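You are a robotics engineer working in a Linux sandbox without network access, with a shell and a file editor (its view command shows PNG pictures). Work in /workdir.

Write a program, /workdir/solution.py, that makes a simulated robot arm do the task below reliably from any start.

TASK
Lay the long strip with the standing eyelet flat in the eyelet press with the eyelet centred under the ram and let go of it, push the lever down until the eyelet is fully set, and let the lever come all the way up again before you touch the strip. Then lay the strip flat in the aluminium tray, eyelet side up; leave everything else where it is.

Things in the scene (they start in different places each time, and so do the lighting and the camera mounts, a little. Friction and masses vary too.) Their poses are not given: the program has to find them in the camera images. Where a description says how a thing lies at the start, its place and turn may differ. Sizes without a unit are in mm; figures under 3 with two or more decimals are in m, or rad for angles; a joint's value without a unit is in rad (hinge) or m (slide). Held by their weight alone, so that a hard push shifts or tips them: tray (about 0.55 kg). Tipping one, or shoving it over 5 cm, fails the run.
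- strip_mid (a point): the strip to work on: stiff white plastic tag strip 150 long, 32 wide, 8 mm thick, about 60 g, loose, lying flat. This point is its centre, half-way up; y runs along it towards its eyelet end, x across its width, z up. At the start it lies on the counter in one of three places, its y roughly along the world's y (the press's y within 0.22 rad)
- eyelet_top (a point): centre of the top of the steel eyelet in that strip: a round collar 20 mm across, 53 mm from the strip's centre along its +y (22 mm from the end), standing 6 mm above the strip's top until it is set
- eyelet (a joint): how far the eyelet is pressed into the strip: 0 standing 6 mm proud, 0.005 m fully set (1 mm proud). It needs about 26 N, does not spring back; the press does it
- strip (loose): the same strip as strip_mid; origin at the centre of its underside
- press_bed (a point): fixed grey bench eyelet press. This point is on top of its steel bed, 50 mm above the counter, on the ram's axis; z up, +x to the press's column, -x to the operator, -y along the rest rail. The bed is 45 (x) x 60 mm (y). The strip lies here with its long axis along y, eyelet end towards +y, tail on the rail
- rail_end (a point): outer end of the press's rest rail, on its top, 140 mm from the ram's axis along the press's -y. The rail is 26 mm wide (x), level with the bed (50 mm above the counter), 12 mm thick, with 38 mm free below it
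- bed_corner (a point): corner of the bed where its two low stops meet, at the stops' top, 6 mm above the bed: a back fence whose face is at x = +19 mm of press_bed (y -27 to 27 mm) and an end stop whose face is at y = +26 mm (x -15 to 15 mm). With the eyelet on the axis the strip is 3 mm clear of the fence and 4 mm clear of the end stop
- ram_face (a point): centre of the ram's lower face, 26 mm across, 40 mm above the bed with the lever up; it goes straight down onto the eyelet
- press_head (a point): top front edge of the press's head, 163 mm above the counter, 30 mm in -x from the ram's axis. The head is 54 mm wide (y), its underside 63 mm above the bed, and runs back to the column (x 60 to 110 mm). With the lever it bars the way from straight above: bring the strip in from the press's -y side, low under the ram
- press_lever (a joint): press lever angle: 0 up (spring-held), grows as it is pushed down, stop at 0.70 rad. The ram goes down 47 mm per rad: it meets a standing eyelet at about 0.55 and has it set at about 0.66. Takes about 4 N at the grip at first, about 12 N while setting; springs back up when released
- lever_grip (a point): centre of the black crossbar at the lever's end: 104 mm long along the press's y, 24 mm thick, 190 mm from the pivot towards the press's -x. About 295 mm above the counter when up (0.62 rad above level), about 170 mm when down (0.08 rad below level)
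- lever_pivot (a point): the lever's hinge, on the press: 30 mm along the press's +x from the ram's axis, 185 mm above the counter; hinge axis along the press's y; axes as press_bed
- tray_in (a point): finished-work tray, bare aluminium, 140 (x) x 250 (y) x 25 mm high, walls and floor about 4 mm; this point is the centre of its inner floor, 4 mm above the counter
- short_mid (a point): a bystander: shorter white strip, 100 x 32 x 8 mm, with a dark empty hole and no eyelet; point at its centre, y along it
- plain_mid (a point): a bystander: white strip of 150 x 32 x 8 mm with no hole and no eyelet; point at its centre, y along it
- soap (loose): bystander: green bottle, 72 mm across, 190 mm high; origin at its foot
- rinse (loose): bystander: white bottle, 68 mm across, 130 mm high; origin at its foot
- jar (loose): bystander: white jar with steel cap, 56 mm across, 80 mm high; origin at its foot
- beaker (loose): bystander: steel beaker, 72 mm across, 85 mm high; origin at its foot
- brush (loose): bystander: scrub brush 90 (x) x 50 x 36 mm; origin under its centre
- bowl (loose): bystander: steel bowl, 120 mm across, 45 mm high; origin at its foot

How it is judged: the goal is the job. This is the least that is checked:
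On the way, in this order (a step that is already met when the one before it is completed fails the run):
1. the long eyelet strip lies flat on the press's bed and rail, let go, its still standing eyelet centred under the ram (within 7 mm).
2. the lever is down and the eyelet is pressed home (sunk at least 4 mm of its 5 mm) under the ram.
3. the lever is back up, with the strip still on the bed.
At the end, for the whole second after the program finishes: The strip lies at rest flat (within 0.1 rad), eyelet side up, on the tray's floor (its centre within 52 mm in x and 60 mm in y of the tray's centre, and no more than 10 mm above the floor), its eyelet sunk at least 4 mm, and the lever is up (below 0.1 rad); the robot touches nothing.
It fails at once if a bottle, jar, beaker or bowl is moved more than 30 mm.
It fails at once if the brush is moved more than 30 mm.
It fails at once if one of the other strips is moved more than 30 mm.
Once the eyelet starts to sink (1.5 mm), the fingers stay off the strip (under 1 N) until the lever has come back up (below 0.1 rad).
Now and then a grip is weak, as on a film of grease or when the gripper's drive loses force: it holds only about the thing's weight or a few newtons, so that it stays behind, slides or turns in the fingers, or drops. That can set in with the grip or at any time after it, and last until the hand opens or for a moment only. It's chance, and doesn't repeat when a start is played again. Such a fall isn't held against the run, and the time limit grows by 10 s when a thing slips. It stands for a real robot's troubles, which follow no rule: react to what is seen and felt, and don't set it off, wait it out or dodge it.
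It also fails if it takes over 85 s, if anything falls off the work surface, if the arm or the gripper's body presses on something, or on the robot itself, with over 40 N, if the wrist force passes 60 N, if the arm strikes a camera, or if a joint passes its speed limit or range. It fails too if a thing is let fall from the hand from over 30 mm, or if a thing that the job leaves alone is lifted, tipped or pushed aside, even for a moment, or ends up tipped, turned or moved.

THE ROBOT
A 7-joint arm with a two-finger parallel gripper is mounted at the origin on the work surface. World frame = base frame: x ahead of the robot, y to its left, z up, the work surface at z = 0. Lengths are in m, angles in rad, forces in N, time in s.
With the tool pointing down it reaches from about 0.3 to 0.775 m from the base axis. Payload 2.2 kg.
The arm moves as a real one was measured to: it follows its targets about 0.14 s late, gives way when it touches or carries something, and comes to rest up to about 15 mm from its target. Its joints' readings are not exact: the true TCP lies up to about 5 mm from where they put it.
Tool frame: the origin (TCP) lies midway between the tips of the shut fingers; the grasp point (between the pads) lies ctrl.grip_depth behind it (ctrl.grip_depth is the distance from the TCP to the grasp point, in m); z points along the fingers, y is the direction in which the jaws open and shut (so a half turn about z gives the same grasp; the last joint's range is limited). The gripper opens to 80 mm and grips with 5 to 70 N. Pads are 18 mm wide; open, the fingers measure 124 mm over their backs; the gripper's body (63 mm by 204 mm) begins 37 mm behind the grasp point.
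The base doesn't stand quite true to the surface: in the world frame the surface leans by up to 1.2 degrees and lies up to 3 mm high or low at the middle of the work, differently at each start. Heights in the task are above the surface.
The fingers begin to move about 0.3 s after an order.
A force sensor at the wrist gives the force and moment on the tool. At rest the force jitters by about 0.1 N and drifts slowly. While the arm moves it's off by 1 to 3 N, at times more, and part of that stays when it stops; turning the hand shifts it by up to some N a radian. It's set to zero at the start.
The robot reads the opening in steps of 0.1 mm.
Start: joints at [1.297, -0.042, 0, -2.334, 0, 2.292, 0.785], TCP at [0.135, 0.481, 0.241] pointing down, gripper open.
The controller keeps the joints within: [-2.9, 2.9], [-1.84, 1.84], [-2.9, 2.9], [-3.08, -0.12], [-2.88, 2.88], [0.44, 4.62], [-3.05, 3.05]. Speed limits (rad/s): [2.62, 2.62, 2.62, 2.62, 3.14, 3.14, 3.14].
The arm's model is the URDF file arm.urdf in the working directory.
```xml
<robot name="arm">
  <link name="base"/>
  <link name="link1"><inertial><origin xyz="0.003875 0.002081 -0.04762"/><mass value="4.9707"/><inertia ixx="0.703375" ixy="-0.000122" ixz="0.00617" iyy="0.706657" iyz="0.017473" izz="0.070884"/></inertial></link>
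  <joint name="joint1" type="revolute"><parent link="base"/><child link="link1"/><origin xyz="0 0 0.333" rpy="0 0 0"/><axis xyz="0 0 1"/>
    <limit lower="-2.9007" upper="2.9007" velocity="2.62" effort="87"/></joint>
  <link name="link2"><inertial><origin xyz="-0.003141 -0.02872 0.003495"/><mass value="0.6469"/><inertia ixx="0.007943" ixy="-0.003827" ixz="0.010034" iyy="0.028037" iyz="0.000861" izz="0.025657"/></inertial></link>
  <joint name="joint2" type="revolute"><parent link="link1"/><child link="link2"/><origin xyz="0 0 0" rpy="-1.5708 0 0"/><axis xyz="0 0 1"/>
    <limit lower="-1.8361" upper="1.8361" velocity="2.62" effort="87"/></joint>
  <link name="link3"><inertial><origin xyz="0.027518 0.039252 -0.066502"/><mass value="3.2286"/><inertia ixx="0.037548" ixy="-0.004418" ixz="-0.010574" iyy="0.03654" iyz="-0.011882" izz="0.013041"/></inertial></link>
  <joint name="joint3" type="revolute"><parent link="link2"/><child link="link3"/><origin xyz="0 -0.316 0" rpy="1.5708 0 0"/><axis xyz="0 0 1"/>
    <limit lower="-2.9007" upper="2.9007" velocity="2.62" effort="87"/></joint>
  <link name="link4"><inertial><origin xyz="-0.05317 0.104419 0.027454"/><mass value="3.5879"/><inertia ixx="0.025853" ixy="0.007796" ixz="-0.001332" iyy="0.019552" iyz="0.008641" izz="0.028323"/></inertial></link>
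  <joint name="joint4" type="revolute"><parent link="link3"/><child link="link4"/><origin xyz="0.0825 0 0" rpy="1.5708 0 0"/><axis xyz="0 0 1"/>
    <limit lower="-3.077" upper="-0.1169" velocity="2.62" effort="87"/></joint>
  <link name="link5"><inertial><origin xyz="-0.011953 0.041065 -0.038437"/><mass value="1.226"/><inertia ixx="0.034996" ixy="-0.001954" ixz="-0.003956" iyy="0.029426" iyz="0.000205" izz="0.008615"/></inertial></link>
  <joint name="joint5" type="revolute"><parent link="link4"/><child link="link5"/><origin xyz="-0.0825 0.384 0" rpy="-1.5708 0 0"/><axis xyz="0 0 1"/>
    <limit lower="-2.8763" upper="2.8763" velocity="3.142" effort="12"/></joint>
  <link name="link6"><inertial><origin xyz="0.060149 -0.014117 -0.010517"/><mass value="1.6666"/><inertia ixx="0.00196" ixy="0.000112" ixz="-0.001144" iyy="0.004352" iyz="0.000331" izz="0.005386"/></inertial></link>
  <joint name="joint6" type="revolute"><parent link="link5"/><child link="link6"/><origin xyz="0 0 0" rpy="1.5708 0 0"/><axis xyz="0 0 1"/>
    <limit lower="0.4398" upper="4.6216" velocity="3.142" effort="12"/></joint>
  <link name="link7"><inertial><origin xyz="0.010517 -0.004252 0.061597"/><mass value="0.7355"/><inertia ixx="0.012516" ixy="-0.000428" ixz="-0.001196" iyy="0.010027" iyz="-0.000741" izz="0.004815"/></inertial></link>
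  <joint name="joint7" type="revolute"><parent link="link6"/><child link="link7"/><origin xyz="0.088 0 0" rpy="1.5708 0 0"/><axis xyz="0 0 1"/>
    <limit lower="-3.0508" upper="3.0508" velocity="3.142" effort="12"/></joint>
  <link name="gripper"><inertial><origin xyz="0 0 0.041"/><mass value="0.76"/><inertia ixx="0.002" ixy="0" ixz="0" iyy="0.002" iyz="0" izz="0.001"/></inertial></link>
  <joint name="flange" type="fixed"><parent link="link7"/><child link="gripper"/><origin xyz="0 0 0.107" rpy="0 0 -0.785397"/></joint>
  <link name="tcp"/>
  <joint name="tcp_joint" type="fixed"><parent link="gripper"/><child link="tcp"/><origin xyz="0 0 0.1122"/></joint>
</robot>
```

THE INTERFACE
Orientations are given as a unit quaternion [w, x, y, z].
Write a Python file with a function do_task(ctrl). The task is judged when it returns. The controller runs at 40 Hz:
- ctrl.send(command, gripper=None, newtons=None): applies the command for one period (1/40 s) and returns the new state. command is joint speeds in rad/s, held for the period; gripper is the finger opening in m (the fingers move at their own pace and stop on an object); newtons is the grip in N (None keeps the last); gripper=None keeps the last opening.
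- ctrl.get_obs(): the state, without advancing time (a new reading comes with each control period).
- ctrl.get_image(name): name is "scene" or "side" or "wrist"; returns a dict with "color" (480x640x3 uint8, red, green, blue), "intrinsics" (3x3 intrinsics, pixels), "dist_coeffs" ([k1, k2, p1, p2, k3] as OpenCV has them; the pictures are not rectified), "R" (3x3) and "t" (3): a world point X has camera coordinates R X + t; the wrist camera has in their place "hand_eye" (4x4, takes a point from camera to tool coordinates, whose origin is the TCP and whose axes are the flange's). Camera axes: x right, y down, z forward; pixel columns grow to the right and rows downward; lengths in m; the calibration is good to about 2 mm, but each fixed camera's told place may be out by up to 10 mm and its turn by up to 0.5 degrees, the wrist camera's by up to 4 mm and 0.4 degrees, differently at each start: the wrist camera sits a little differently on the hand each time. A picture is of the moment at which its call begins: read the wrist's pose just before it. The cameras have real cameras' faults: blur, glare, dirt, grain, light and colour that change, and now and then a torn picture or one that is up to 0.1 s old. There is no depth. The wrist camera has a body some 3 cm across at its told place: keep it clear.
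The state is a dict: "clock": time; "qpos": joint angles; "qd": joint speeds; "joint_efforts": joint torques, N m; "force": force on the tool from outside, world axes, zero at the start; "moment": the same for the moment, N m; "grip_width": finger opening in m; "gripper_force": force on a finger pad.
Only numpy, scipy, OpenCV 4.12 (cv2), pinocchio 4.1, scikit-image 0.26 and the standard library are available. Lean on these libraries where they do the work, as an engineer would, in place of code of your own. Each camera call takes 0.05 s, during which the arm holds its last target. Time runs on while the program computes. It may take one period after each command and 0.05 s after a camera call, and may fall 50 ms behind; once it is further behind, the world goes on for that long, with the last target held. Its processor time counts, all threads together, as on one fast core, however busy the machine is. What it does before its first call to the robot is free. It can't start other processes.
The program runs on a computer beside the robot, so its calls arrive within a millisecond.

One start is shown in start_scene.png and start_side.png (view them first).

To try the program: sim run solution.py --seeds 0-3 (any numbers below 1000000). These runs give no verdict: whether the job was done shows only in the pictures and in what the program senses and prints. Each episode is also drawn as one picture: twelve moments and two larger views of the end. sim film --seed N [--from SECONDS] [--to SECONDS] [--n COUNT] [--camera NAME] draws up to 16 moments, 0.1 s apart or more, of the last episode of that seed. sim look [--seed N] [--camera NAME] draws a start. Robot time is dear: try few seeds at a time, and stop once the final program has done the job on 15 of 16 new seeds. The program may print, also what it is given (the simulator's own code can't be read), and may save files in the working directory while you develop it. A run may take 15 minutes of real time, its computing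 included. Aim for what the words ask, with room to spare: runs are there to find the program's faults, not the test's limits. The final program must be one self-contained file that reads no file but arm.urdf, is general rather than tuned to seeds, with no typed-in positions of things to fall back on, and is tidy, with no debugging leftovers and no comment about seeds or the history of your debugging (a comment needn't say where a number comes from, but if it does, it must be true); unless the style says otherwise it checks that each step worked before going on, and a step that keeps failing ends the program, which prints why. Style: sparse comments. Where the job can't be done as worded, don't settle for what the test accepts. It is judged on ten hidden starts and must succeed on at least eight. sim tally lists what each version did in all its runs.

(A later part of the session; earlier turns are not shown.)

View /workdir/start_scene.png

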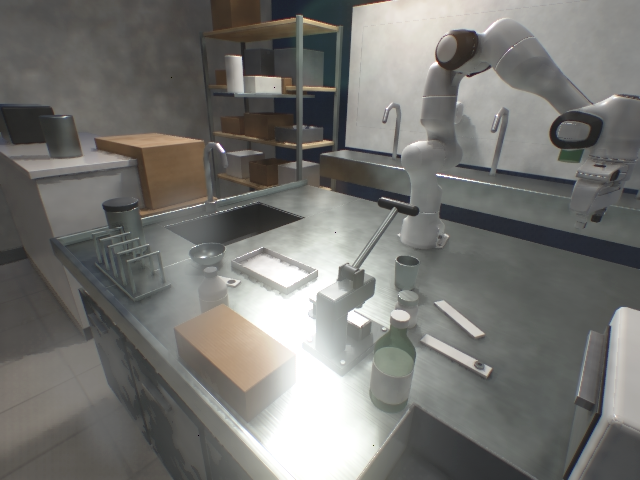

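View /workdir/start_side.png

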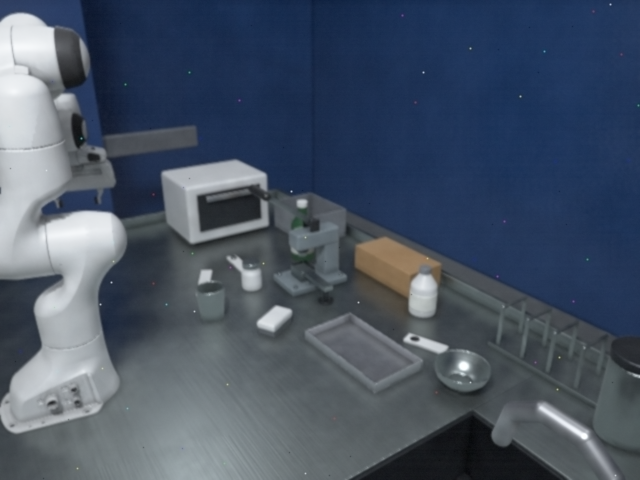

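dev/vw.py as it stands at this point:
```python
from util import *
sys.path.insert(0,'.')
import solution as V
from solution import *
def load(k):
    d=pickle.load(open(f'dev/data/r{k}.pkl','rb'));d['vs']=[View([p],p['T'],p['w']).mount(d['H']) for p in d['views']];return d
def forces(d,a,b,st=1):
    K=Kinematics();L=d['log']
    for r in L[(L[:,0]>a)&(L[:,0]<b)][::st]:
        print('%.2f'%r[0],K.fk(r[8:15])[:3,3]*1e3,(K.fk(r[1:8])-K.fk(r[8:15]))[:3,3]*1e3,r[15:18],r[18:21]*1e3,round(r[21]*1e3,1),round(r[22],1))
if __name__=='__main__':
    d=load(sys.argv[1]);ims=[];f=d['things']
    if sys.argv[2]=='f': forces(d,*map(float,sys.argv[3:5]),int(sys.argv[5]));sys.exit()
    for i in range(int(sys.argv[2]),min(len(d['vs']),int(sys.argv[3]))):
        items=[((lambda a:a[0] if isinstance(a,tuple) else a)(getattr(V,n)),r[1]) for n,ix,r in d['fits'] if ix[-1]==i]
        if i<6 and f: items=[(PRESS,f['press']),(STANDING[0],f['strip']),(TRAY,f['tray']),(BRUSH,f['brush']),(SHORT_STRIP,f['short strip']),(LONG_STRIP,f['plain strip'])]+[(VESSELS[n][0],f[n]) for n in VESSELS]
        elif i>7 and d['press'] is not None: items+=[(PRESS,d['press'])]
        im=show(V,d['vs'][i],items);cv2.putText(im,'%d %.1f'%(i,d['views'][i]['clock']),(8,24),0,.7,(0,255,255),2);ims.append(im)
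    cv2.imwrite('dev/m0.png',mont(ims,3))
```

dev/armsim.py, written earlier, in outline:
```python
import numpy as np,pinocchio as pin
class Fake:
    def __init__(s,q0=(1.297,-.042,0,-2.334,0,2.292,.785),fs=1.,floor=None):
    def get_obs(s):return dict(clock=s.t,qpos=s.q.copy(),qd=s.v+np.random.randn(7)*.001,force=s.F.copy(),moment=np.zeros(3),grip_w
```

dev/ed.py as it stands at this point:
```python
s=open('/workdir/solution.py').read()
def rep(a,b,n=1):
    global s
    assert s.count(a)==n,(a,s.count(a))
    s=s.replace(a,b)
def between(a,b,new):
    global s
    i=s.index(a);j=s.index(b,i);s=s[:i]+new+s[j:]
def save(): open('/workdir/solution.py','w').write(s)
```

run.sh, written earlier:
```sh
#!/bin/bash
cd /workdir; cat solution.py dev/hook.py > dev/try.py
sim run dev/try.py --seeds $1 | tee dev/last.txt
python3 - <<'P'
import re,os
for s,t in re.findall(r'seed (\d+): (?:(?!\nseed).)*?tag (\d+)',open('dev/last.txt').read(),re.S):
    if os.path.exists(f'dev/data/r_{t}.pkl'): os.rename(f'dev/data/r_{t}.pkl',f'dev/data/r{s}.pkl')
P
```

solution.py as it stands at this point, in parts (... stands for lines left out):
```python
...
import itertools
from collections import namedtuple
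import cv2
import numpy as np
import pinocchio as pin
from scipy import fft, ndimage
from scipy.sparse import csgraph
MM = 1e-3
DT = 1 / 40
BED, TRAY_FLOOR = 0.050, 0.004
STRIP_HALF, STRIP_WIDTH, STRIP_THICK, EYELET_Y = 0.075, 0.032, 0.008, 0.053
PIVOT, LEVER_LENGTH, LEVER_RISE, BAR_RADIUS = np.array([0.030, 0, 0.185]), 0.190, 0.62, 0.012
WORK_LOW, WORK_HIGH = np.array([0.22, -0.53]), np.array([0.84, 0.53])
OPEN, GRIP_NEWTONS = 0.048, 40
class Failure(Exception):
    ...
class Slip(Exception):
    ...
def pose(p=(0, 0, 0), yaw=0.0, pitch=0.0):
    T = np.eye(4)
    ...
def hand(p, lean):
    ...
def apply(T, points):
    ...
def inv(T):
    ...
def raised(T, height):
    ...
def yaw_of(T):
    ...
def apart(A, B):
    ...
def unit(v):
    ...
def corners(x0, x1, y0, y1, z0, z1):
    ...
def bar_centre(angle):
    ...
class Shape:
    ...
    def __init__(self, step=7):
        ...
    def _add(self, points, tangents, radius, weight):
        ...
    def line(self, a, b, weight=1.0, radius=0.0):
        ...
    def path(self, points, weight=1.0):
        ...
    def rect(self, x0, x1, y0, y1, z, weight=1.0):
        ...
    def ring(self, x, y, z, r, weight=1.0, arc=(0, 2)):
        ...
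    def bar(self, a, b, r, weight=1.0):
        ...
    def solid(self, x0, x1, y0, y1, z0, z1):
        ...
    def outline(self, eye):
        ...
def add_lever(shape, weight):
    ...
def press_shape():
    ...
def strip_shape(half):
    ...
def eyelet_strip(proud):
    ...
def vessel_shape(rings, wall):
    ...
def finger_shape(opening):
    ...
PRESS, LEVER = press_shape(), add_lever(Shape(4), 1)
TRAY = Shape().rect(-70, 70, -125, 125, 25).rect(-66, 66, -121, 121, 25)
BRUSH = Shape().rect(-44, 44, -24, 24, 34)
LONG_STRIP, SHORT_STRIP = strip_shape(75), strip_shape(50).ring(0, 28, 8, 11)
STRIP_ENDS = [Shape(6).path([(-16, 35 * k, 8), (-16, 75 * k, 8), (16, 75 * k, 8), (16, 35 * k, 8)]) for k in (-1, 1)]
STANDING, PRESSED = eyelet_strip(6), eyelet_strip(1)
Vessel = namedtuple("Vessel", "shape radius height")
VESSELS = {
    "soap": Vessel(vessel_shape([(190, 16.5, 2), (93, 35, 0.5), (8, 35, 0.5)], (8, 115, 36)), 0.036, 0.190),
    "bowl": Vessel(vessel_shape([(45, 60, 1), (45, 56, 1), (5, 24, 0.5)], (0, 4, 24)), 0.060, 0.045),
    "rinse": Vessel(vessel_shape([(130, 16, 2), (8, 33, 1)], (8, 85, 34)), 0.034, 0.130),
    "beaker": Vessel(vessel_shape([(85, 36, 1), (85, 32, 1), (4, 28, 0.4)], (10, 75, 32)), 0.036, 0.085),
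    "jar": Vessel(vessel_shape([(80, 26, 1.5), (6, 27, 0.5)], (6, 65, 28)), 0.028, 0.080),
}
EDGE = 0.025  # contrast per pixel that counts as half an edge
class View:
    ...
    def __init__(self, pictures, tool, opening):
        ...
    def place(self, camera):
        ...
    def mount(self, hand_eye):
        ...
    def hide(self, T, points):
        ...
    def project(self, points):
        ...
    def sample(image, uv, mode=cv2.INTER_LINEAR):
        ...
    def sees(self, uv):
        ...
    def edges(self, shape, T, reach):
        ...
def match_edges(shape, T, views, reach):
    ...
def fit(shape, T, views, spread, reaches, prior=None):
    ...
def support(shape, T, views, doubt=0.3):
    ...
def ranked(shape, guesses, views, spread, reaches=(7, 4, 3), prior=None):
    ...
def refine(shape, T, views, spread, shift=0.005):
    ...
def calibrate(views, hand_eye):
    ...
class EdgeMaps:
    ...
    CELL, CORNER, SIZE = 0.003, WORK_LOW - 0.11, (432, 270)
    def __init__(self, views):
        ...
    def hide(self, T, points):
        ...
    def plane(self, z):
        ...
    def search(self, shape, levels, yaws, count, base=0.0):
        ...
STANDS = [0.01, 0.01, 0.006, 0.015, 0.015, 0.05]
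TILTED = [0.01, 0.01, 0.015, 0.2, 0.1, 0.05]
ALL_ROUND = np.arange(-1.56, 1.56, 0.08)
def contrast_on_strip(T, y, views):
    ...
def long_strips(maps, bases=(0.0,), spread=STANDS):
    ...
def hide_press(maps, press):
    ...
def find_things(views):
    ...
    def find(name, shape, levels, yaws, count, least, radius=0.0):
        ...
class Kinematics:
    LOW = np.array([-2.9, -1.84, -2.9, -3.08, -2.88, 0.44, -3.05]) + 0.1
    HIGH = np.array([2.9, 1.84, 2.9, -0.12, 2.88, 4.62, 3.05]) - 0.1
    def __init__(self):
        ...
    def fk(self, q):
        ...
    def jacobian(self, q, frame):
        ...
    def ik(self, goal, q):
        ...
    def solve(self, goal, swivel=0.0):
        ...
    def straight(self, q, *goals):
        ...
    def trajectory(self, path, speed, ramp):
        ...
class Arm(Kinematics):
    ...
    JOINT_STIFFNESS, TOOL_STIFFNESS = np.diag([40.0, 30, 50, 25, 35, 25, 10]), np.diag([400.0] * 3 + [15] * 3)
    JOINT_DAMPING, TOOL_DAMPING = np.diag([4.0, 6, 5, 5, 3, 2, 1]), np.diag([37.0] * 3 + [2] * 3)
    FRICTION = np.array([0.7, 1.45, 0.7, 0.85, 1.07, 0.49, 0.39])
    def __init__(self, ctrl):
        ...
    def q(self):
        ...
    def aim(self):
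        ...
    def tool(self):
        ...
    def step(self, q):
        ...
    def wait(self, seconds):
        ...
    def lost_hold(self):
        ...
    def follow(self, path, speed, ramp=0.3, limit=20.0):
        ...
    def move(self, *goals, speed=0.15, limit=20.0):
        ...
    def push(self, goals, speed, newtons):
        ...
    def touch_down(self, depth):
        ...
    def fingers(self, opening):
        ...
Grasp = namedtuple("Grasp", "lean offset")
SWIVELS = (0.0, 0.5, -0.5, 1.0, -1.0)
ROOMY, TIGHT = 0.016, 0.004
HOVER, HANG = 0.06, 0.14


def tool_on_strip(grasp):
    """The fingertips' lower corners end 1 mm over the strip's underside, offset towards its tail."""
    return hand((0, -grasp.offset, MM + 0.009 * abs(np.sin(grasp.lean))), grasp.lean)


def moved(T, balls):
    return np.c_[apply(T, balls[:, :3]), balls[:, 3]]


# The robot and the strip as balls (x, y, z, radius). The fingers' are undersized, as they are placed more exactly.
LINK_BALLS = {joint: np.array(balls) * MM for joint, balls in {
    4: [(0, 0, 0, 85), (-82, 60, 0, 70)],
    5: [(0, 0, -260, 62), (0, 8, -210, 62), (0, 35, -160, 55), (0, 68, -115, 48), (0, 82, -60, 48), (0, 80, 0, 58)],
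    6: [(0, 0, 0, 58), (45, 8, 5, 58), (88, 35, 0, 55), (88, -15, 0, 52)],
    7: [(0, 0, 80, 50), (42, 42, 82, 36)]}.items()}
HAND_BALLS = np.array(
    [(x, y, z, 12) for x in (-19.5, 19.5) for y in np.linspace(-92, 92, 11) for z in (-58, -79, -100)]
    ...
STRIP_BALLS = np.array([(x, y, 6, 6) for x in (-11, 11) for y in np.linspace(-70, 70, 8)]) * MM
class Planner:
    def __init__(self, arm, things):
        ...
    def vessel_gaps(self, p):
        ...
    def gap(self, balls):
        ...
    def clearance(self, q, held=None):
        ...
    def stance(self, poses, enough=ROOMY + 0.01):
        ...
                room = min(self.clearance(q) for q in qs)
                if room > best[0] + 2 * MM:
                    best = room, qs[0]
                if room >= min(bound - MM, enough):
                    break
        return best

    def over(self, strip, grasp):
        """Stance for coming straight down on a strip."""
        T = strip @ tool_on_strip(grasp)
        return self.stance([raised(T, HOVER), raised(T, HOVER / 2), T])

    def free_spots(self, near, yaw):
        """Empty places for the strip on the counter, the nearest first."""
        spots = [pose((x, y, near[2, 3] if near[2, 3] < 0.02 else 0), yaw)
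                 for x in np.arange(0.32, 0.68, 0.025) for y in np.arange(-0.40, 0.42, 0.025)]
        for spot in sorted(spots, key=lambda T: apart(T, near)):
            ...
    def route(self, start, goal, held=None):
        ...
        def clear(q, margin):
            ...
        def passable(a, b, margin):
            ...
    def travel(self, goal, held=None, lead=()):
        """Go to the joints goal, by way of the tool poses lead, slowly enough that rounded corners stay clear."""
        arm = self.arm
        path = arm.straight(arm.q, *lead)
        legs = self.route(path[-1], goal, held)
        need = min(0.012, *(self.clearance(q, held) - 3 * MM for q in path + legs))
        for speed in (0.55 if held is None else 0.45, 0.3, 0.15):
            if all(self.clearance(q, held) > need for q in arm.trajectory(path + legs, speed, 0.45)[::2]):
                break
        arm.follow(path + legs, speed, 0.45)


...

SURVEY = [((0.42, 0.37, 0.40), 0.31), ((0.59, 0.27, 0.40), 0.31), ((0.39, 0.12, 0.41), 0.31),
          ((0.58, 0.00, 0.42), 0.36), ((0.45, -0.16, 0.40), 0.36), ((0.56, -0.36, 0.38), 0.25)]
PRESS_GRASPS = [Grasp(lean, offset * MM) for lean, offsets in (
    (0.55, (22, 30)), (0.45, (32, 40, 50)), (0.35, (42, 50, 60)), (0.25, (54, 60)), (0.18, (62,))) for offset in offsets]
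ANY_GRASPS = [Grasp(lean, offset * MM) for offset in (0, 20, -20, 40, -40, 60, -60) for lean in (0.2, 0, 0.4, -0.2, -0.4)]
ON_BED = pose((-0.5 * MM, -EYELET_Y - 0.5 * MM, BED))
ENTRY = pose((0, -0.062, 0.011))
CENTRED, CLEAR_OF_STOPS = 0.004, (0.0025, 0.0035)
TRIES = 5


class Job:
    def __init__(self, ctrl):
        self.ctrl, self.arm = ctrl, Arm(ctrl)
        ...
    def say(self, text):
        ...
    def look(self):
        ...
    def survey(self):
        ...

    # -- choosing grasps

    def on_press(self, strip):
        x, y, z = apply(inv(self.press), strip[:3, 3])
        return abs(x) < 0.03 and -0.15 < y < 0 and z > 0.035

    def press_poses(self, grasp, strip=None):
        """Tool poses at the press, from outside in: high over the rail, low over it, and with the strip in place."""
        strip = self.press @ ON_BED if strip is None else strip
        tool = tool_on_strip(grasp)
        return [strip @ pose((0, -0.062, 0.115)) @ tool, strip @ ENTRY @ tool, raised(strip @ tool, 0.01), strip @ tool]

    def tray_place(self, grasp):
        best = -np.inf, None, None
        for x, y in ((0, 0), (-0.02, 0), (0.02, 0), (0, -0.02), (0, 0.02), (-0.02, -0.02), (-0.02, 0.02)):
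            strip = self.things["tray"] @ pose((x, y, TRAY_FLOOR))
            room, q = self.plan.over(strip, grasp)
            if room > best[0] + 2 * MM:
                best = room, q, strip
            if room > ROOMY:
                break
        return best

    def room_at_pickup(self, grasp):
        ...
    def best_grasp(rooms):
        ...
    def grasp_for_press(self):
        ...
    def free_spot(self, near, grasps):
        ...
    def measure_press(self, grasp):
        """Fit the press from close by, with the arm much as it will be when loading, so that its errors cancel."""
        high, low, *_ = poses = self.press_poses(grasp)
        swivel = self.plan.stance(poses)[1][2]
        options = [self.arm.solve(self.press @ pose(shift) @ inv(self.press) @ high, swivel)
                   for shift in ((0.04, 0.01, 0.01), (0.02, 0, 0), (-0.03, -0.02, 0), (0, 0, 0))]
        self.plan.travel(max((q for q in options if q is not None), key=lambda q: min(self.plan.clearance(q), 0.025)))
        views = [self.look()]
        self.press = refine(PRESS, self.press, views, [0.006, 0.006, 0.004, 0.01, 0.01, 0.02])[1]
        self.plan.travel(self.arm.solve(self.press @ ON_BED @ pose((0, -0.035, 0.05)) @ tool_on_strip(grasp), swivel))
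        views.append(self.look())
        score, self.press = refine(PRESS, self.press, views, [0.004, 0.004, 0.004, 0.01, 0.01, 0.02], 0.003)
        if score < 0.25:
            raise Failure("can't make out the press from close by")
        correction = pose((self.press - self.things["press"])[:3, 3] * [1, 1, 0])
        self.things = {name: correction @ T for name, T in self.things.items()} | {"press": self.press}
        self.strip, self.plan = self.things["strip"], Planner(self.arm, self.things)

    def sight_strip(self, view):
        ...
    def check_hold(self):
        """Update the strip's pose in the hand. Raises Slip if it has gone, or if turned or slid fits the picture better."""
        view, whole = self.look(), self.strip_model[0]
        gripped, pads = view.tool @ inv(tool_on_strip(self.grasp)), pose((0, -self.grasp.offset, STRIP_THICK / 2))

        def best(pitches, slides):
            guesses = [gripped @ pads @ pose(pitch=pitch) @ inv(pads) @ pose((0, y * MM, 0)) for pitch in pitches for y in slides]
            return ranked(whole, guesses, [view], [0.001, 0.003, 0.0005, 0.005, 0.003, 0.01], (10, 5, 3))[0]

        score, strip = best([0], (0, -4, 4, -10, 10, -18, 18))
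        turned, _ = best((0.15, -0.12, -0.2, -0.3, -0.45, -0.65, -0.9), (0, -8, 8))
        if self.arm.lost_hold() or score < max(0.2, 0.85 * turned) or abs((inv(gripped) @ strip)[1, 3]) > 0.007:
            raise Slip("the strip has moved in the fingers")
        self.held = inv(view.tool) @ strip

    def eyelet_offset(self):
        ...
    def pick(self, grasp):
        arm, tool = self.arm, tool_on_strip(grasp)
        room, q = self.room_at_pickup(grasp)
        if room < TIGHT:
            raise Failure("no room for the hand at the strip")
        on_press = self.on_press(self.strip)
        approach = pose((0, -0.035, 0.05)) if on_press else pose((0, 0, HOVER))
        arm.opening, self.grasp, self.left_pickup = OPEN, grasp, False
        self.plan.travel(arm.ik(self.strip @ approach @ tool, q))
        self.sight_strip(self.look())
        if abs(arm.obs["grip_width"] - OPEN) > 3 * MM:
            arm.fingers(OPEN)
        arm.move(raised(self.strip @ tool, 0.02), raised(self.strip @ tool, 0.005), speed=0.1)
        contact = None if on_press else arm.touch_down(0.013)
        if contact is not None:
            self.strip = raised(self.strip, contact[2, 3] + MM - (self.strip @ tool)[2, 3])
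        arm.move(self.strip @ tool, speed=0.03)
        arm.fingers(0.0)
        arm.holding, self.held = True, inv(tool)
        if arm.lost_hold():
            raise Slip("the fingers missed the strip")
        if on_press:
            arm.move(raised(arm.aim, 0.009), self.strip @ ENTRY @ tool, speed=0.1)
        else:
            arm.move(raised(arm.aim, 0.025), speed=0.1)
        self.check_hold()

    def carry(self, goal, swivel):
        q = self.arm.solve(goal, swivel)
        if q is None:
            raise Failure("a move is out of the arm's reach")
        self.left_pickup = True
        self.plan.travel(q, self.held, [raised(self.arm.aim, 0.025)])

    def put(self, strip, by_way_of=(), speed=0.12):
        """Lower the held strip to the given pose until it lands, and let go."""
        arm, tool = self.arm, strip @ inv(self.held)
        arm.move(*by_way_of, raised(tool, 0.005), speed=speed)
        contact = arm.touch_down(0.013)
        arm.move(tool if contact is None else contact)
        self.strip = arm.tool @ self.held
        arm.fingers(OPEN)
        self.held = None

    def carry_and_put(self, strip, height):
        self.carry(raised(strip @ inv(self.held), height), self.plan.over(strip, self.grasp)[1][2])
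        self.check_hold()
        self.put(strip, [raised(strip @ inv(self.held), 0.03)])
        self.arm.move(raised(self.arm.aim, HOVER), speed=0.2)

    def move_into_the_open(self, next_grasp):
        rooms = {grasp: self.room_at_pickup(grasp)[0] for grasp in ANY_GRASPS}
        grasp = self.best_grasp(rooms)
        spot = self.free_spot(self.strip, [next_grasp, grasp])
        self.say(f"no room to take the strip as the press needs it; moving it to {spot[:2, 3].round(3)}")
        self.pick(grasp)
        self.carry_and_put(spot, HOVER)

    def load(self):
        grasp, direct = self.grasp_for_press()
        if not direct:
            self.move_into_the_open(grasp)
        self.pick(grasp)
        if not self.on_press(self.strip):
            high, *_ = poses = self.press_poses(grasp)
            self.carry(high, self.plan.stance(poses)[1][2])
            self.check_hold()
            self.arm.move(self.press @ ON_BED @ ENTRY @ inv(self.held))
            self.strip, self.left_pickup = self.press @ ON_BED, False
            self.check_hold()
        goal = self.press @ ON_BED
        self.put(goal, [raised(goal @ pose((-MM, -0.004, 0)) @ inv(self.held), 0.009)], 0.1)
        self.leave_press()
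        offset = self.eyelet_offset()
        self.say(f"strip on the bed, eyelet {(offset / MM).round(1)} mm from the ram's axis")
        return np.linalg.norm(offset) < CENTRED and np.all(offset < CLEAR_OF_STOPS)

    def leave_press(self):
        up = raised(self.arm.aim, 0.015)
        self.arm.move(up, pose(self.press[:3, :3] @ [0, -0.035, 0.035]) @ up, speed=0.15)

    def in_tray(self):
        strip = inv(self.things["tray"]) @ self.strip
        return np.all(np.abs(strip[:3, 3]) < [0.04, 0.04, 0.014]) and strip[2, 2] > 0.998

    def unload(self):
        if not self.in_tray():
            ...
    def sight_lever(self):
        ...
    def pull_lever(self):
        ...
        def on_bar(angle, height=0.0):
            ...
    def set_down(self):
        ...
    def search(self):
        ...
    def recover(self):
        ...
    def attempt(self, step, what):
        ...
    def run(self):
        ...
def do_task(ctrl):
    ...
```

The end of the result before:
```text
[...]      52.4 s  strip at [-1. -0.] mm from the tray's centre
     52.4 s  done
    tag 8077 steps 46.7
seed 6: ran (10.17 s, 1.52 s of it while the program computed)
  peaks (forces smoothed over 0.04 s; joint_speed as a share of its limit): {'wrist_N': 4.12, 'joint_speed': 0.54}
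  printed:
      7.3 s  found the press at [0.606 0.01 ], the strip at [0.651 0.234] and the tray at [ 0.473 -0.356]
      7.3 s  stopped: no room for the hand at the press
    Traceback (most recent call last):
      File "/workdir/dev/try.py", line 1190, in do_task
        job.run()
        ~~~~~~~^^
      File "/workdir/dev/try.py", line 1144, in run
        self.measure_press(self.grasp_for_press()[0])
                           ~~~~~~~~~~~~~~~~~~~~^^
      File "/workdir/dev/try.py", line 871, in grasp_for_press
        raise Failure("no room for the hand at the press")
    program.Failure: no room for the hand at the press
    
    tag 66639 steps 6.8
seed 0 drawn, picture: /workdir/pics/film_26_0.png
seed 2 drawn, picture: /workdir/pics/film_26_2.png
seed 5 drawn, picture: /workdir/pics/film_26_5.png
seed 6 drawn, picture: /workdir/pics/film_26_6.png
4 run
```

```bash
cd /workdir; python3 dev/vw.py 2 f 18.3 19.1 1; python3 dev/vw.py 2 8 11; cp dev/m0.png dev/m1.png; python3 dev/vw.py 6 0 6; sim film --seed 2 --from 17.5 --to 19.2 --n 8 --camera wrist; cat > dev/t7.py <<'E'
from vw import *
from armsim import Fake
d=load(sys.argv[1]);f=d['things'];j=Job(Fake());j.things=f;j.press=f['press'];j.strip=f['strip'];j.plan=Planner(j.arm,f)
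for n in f:print(n,apply(inv(f['press']),f[n][:3,3])*1e3)
for g in PRESS_GRASPS:print(g,[round(j.plan.gap(moved(T,HAND_BALLS))*1e3) for T in j.press_poses(g)])
E
python3 dev/t7.py 6
```

View /workdir/dev/m1.png

View /workdir/dev/m0.png

```text
18.31 [600.6 411.2  57. ] [ 1.3  0.7 -5.2] [0.6 0.6 0.9] [289.5 -23.7   2.1] 31.5 40.0
18.33 [600.9 411.5  54. ] [ 1.1  0.8 -5.1] [ 1.1 -0.3 -0. ] [302.5 -69.4  10. ] 31.5 40.0
18.36 [601.2 411.8  50.7] [ 0.9  0.8 -4.8] [ 0.6 -0.2  0.4] [325.5 -74.2  13.3] 31.5 40.0
18.38 [601.5 412.1  47.3] [ 0.7  0.9 -4.4] [ 1.4 -0.9 -0.4] [349.5 -64.9  -2.4] 31.5 40.0
18.41 [601.7 412.4  43.8] [ 0.5  1.  -3.9] [ 0.1  0.3 -1. ] [332.4 -71.7  -1. ] 31.5 40.0
18.43 [601.9 412.6  40.3] [ 0.4  1.  -3.4] [0.8 1.  0.3] [326.8 -70.1  -4.3] 31.5 40.0
18.46 [602.1 412.8  36.9] [ 0.3  1.  -3. ] [ 0.7  1.4 -0.4] [345.4 -66.1   5.9] 31.5 40.0
18.48 [602.3 413.1  33.6] [ 0.1  0.9 -2.7] [ 1.3  1.2 -1.8] [338.6 -64.7   6.7] 31.5 40.0
18.51 [602.4 413.3  30.5] [-0.   0.7 -2.5] [ 1.4  1.8 -2. ] [355.5 -73.3   6.6] 31.5 40.0
18.53 [602.5 413.5  27.4] [-0.1  0.5 -2.5] [ 0.6  1.5 -2.7] [347.1 -76.5   2.6] 31.5 40.0
18.56 [602.5 413.7  24.5] [-0.1  0.4 -2.5] [ 0.4  1.4 -1.2] [340.7 -85.3   8. ] 31.5 40.0
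18.58 [602.5 413.9  21.7] [-0.1  0.2 -2.5] [ 0.4  1.2 -1.3] [339.4 -73.2   8.5] 31.5 40.0
18.61 [602.5 414.1  19.1] [-0.1  0.  -2.4] [-0.2 -0.3 -1.3] [341.6 -65.2   0.1] 31.5 40.0
18.63 [602.4 414.2  16.7] [-0.  -0.2 -2.1] [ 0.1  0.3 -1.5] [351.7 -61.5  -3.5] 31.5 40.0
18.66 [602.4 414.4  14.5] [-0.  -0.3 -1.7] [ 0.4 -0.6 -0.9] [358.9 -58.2   0.2] 31.5 40.0
18.68 [602.4 414.5  12.8] [-0.  -0.5 -1.2] [ 1.   0.3 -0.9] [366.4 -64.3  -3.2] 31.5 40.0
18.71 [602.4 414.6  11.4] [-0.  -0.5 -0.7] [-0.   0.7 -1. ] [334.3 -58.3  -5.5] 31.5 40.0
18.73 [602.4 414.6  10.5] [ 0.  -0.6 -0.2] [-6.6  0.6 25.8] [-793.1 1432.5 -305.5] 31.5 40.2
18.76 [602.5 414.8  10.6] [-0.1 -0.8 -0.4] [0.4 1.2 0.1] [303.9 -97.4  20. ] 31.5 40.0
18.78 [602.7 415.   11. ] [-0.3 -0.9 -0.1] [ 0.1  0.6 -0.8] [225.5  -3.7  -9.1] 31.5 40.0
18.81 [602.9 415.1  11.6] [-0.5 -1.   1.8] [ 0.5  0.4 -1.3] [311.2 -79.3  16.6] 31.5 40.0
18.83 [603.1 415.2  12.8] [-0.6 -1.1  4.9] [ 1.7  1.1 -3.2] [ 451.7 -198.1   37. ] 31.5 40.0
18.86 [603.  415.1  15.2] [-0.6 -1.   7.5] [ 0.6  0.8 -5.7] [411.7 -47.1   1.7] 31.5 40.0
18.88 [602.9 414.8  18.6] [-0.5 -0.9  9.2] [ 0.6 -0.1 -4.8] [367.2 -12.9   7.2] 31.5 40.0
18.91 [602.9 414.8  23. ] [-0.6 -0.9  9.3] [ 1.8  0.4 -2.6] [343.2 -60.2   4.3] 31.5 40.0
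18.93 [603.  414.7  27.8] [-0.7 -1.   7.6] [ 0.5  1.2 -0.3] [358.9 -96.5   6. ] 31.5 40.0
18.96 [602.8 414.4  32.1] [-0.5 -0.8  4.5] [1.2 2.  2.3] [ 319.  -120.3   11.6] 31.5 40.0
18.98 [602.5 414.   35.4] [-0.2 -0.5  1.5] [0.6 1.  2.7] [236.  -77.2   7.9] 31.5 40.0
picture: /workdir/pics/part_0_2.png
press [0. 0. 0.]
strip [ 30.5 226.1   1.2]
plain strip [-150.2  224.2    2.5]
tray [-110.9 -372.9   -3.9]
brush [-144.3  -84.9    2.3]
short strip [  33.2 -344.8   -0.2]
soap [120.3 277.7   3.6]
bowl [ 122.3 -427.6    0.2]
rinse [ 133.6 -213.7    0.6]
beaker [-276.8   75.7    2.8]
jar [-166.2  106.6    0.7]
Grasp(lean=0.55, offset=0.022) [70, -2, 19, 19]
Grasp(lean=0.55, offset=0.03) [69, -5, 26, 20]
Grasp(lean=0.45, offset=0.032) [73, -3, 18, 17]
Grasp(lean=0.45, offset=0.04) [73, -5, 26, 19]
Grasp(lean=0.45, offset=0.05) [72, -6, 22, 18]
Grasp(lean=0.35, offset=0.042) [76, -4, 17, 16]
Grasp(lean=0.35, offset=0.05) [76, -5, 25, 19]
Grasp(lean=0.35, offset=0.06) [76, -6, 22, 18]
Grasp(lean=0.25, offset=0.054) [78, -4, 18, 17]
Grasp(lean=0.25, offset=0.06) [78, -5, 24, 19]
Grasp(lean=0.18, offset=0.062) [80, -5, 18, 18]
```

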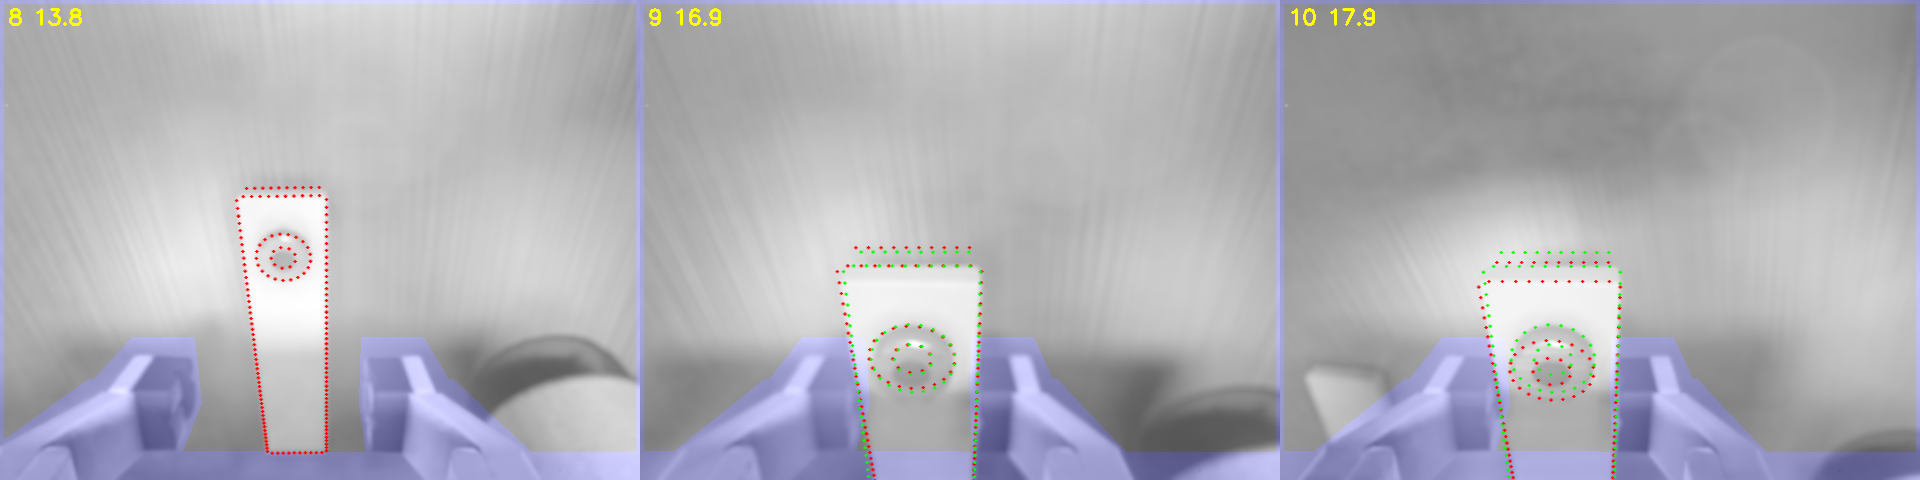

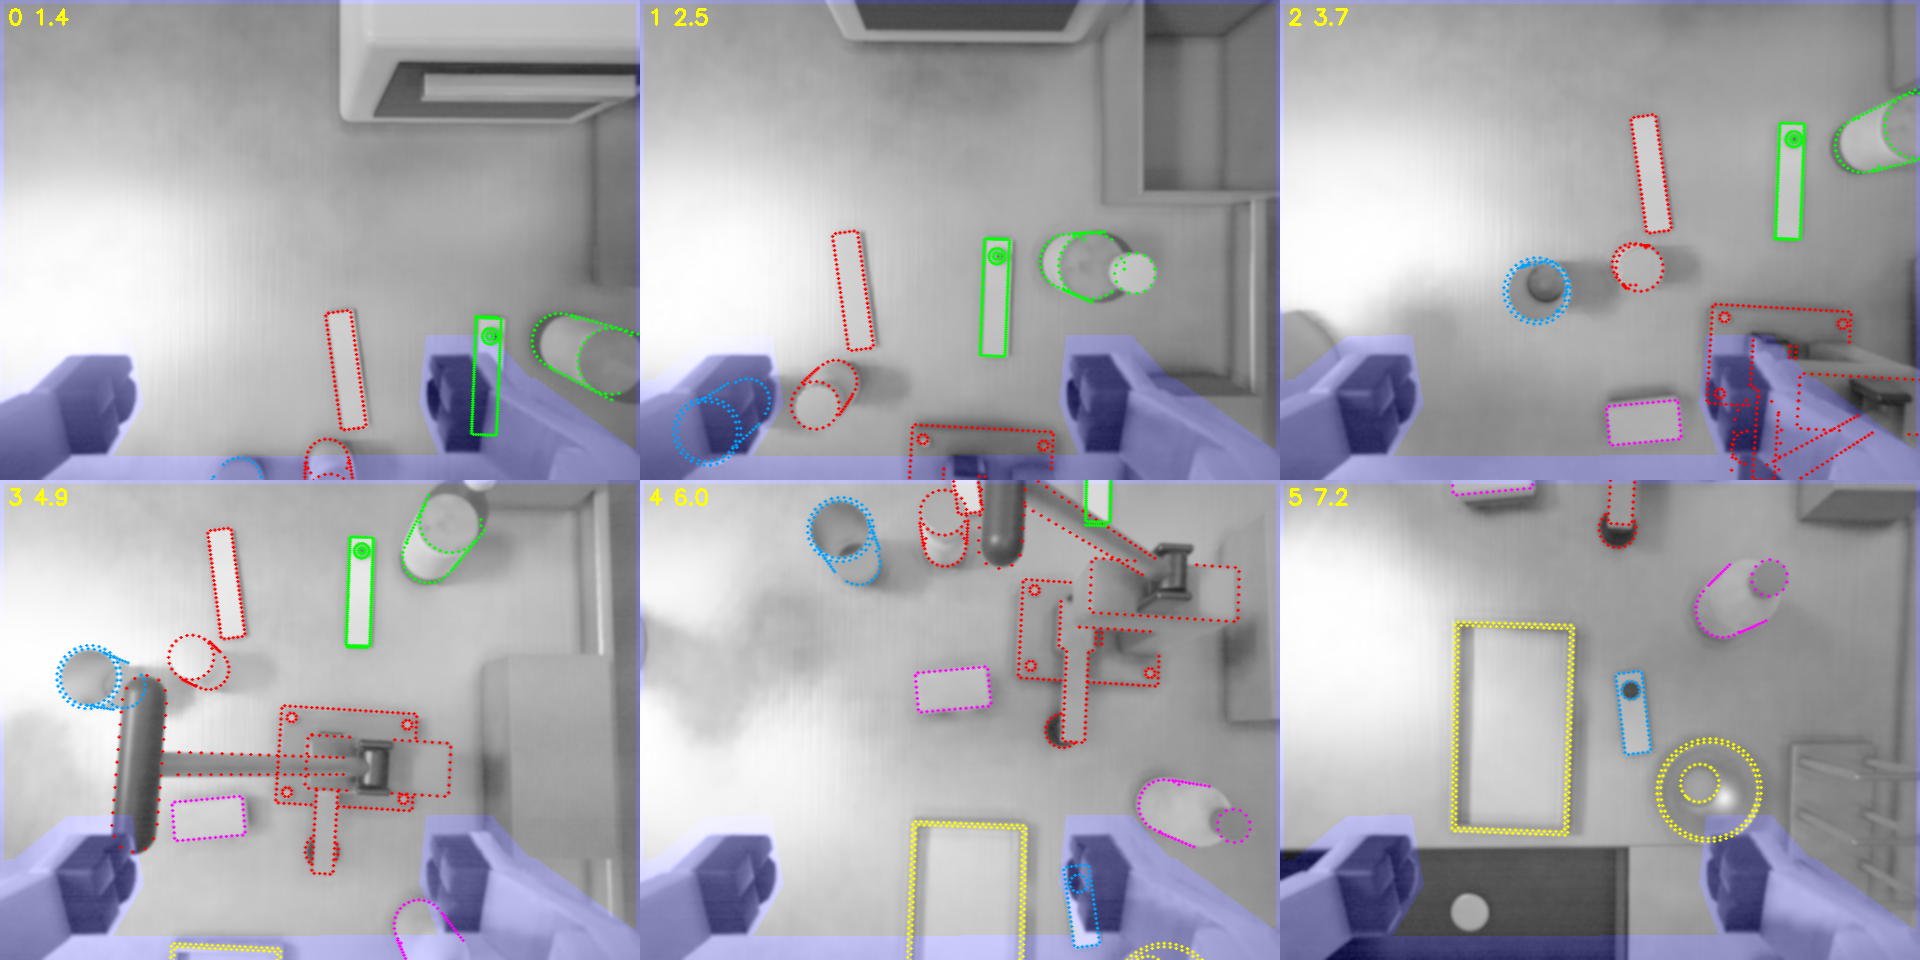

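```bash
cd /workdir; python3 - <<'E'
import sys;sys.path.insert(0,'dev')
from ed import *
between('    def press_poses','    def tray_place','''    def entry(self, grasp, strip):
        """The strip drawn out from under the head, and to one side if a bystander is in the hand's way."""
        options = [strip @ pose((x, -0.062, 0.011)) for x in (0, -0.015, 0.015, -0.03, 0.03, -0.045)]
        return max(options, key=lambda T: min(ROOMY, *(
            self.plan.gap(moved(raised(T @ tool_on_strip(grasp), z), HAND_BALLS)) for z in (0, 0.04))))

    def press_poses(self, grasp, strip=None):
        """Tool poses at the press, from outside in: high over the entry, at it, and on to the strip in place."""
        strip = self.press @ ON_BED if strip is None else strip
        tool = tool_on_strip(grasp)
        entry, inside = self.entry(grasp, strip) @ tool, raised(strip @ tool, 0.01)
        return [raised(entry, 0.105), entry, pose((inside - entry)[:3, 3] / 2) @ entry, inside, strip @ tool]

    def over_bed(self, grasp, strip):
        """A tool pose from which the camera sees the strip on the bed from end to end."""
        options = [strip @ pose((x, y, z)) @ tool_on_strip(grasp)
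                   for x, y, z in ((0, -0.035, 0.05), (-0.015, -0.03, 0.05), (0.015, -0.03, 0.05), (0, -0.02, 0.045))]
        return max(options, key=lambda T: min(ROOMY, self.plan.gap(moved(T, HAND_BALLS))))

''')
rep("ENTRY = pose((0, -0.062, 0.011))\n","")
rep('''        high, low, *_ = poses = self.press_poses(grasp)
        swivel = self.plan.stance(poses)[1][2]
''','''        high, *_ = poses = self.press_poses(grasp)
        swivel = self.plan.swivel(poses)
''')
rep("self.arm.solve(self.press @ ON_BED @ pose((0, -0.035, 0.05)) @ tool_on_strip(grasp), swivel)","self.arm.solve(self.over_bed(grasp, self.press @ ON_BED), swivel)")
rep('''    def over(self, strip, grasp):
        """Stance for coming straight down on a strip."""
        T = strip @ tool_on_strip(grasp)
        return self.stance([raised(T, HOVER), raised(T, HOVER / 2), T])
''','''    def swivel(self, poses):
        room, q = self.stance(poses)
        if room < 0:
            raise Failure("no room for the arm where it has to go")
        return q[2]

    def over(self, strip, grasp):
        return self.stance(descent(strip, grasp))
''')
rep('''def moved(T, balls):''','''def descent(strip, grasp):
    return [raised(strip @ tool_on_strip(grasp), height) for height in (HOVER, HOVER / 2, 0)]


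def moved(T, balls):''')
rep("self.plan.over(strip, self.grasp)[1][2]","self.plan.swivel(descent(strip, self.grasp))")
rep("self.plan.stance(poses)[1][2]","self.plan.swivel(poses)")
rep('''        approach = pose((0, -0.035, 0.05)) if on_press else pose((0, 0, HOVER))
''','')
rep('''        self.plan.travel(arm.ik(self.strip @ approach @ tool, q))
''','''        self.plan.travel(arm.solve(self.over_bed(grasp, self.strip) if on_press else descent(self.strip, grasp)[0], q[2]))
''')
rep('''raised(self.strip @ tool, 0.005), speed=0.1)
        contact = None if on_press else arm.touch_down(0.013)''','''raised(self.strip @ tool, 0.008), speed=0.1)
        contact = None if on_press else arm.touch_down(0.017)''')
rep("self.strip @ ENTRY @ tool, speed=0.1)","self.entry(grasp, self.strip) @ tool, speed=0.1)")
rep("arm.move(raised(arm.aim, 0.025), speed=0.1)","arm.move(raised(arm.aim, 0.04), speed=0.1)")
rep("[raised(self.arm.aim, 0.025)])","[raised(self.arm.aim, 0.02)])")
rep('''        q = self.arm.solve(goal, swivel)
        if q is None:
            raise Failure("a move is out of the arm's reach")
        self.left_pickup = True
        self.plan.travel(q,''','''        self.left_pickup = True
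        self.plan.travel(self.arm.solve(goal, swivel),''')
rep('''        arm = self.arm
        path = arm.straight(arm.q, *lead)
''','''        if goal is None:
            raise Failure("a move is out of the arm's reach")
        arm = self.arm
        path = arm.straight(arm.q, *lead)
''')
rep('''        arm.move(*by_way_of, raised(tool, 0.005), speed=speed)
        contact = arm.touch_down(0.013)
        arm.move(tool if contact is None else contact)
''','''        doubt = 0.007 if self.on_press(strip) else 0.013
        arm.move(*by_way_of, raised(tool, doubt), speed=speed)
        contact = arm.touch_down(2 * doubt)
        arm.move(tool if contact is None else contact, speed=0.03)
''')
rep('''        self.pick(grasp)
        self.carry_and_put(spot, HOVER)''','''        self.pick(grasp)
        spot[2, 3] = self.strip[2, 3] if self.strip[2, 3] < 0.012 else spot[2, 3]
        self.carry_and_put(spot, HOVER)''')
rep("self.arm.move(self.press @ ON_BED @ ENTRY @ inv(self.held))","self.arm.move(self.entry(grasp, self.press @ ON_BED) @ inv(self.held))")
rep('''        self.leave_press()
''','''        self.arm.move(raised(self.arm.aim, 0.015), self.over_bed(grasp, self.strip))
''')
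between('    def leave_press','    def in_tray','')
rep('''        if self.arm.lost_hold() or score < max(0.2, 0.85 * turned) or abs((inv(gripped) @ strip)[1, 3]) > 0.007:
''','''        slid = abs((inv(gripped) @ strip)[1, 3]) > 0.007
        if self.arm.lost_hold() or slid or score < 0.88 * turned or support(whole, strip, [view], 0.05) < 0.2:
''')
save()
s=open('dev/run.sh').read().replace("os.rename(f'dev/data/r_{t}.pkl',f'dev/data/r{s}.pkl')","os.rename(f'dev/data/r_{t}.pkl',f'dev/data/r{s}.pkl'); os.system(f'cp dev/data/r{s}.pkl dev/data/keep_{s}_$(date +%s).pkl')")
open('dev/run.sh','w').write(s)
E
cat > dev/t8.py <<'E'
from vw import *
for k,off in [(0,None),(2,None),(5,None),(1,None),(3,None)]:
    d=load(k);seen=set()
    for n,ix,(sc,T) in d['fits']:
        if n not in('STANDING','PRESSED') or ix[0] in seen:continue
        v=d['vs'][ix[0]];seen.add(ix[0])
        if abs(v.opening-.032)>.003:continue
        whole=getattr(V,n)[0];o=-(inv(T)@v.tool)[1,3];pads=pose((0,-o,.004));out=[]
        for E in (.025,.012,.006):
            V.EDGE=E
            def best(ps,ys):return ranked(whole,[T@pads@pose(pitch=p)@inv(pads)@pose((0,y*MM,0)) for p in ps for y in ys],[v],[0.001,0.003,0.0005,0.005,0.003,0.01],(10,5,3))[0][0]
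            out+=[best([0],(0,-4,4)),best((.15,-.12),(0,-8,8)),best((-.2,-.3,-.45,-.65,-.9),(0,-8,8)),0]
        print(k,ix,np.round(out,2)*100)
E
python3 dev/t8.py
```

```text
0 [9] [43. 33. 31.  0. 48. 36. 33.  0. 49. 38. 34.  0.]
0 [10] [31. 30. 25.  0. 35. 33. 27.  0. 37. 35. 28.  0.]
0 [11] [35. 30. 26.  0. 39. 32. 28.  0. 41. 34. 29.  0.]
0 [16] [41. 28. 27.  0. 45. 31. 29.  0. 48. 32. 30.  0.]
0 [17] [40. 33. 28.  0. 47. 39. 33.  0. 49. 40. 35.  0.]
2 [9] [25. 22. 18.  0. 30. 31. 22.  0. 34. 35. 26.  0.]
2 [10] [23. 23. 22.  0. 30. 28. 26.  0. 33. 31. 29.  0.]
5 [9] [46. 26. 24.  0. 49. 29. 28.  0. 50. 31. 30.  0.]
5 [10] [47. 31. 27.  0. 50. 33. 30.  0. 51. 34. 33.  0.]
5 [12] [44. 27. 29.  0. 48. 29. 33.  0. 49. 32. 36.  0.]
5 [13] [55. 31. 30.  0. 56. 33. 32.  0. 57. 37. 35.  0.]
5 [14] [51. 34. 32.  0. 54. 38. 35.  0. 54. 41. 36.  0.]
5 [19] [53. 30. 26.  0. 55. 36. 29.  0. 56. 40. 34.  0.]
5 [20] [50. 29. 25.  0. 52. 32. 28.  0. 53. 34. 30.  0.]
1 [9] [37. 29. 25.  0. 41. 31. 29.  0. 43. 33. 32.  0.]
1 [10] [39. 30. 27.  0. 44. 32. 32.  0. 46. 33. 36.  0.]
1 [12] [49. 34. 29.  0. 54. 38. 33.  0. 56. 41. 36.  0.]
1 [13] [49. 36. 31.  0. 51. 39. 36.  0. 52. 41. 39.  0.]
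1 [14] [48. 28. 29.  0. 52. 33. 33.  0. 55. 36. 36.  0.]
1 [19] [52. 32. 26.  0. 55. 36. 29.  0. 56. 38. 33.  0.]
1 [20] [55. 36. 28.  0. 57. 37. 32.  0. 57. 37. 36.  0.]
3 [9] [48. 22. 23.  0. 52. 25. 27.  0. 54. 27. 30.  0.]
3 [10] [51. 24. 28.  0. 53. 27. 30.  0. 53. 27. 32.  0.]
3 [12] [54. 33. 28.  0. 56. 30. 31.  0. 56. 33. 33.  0.]
3 [13] [58. 33. 29.  0. 59. 34. 32.  0. 59. 36. 34.  0.]
3 [14] [55. 28. 27.  0. 58. 32. 30.  0. 59. 36. 32.  0.]
3 [19] [53. 24. 25.  0. 54. 27. 26.  0. 54. 29. 30.  0.]
3 [20] [38. 32. 18.  0. 42. 37. 22.  0. 44. 40. 25.  0.]
```

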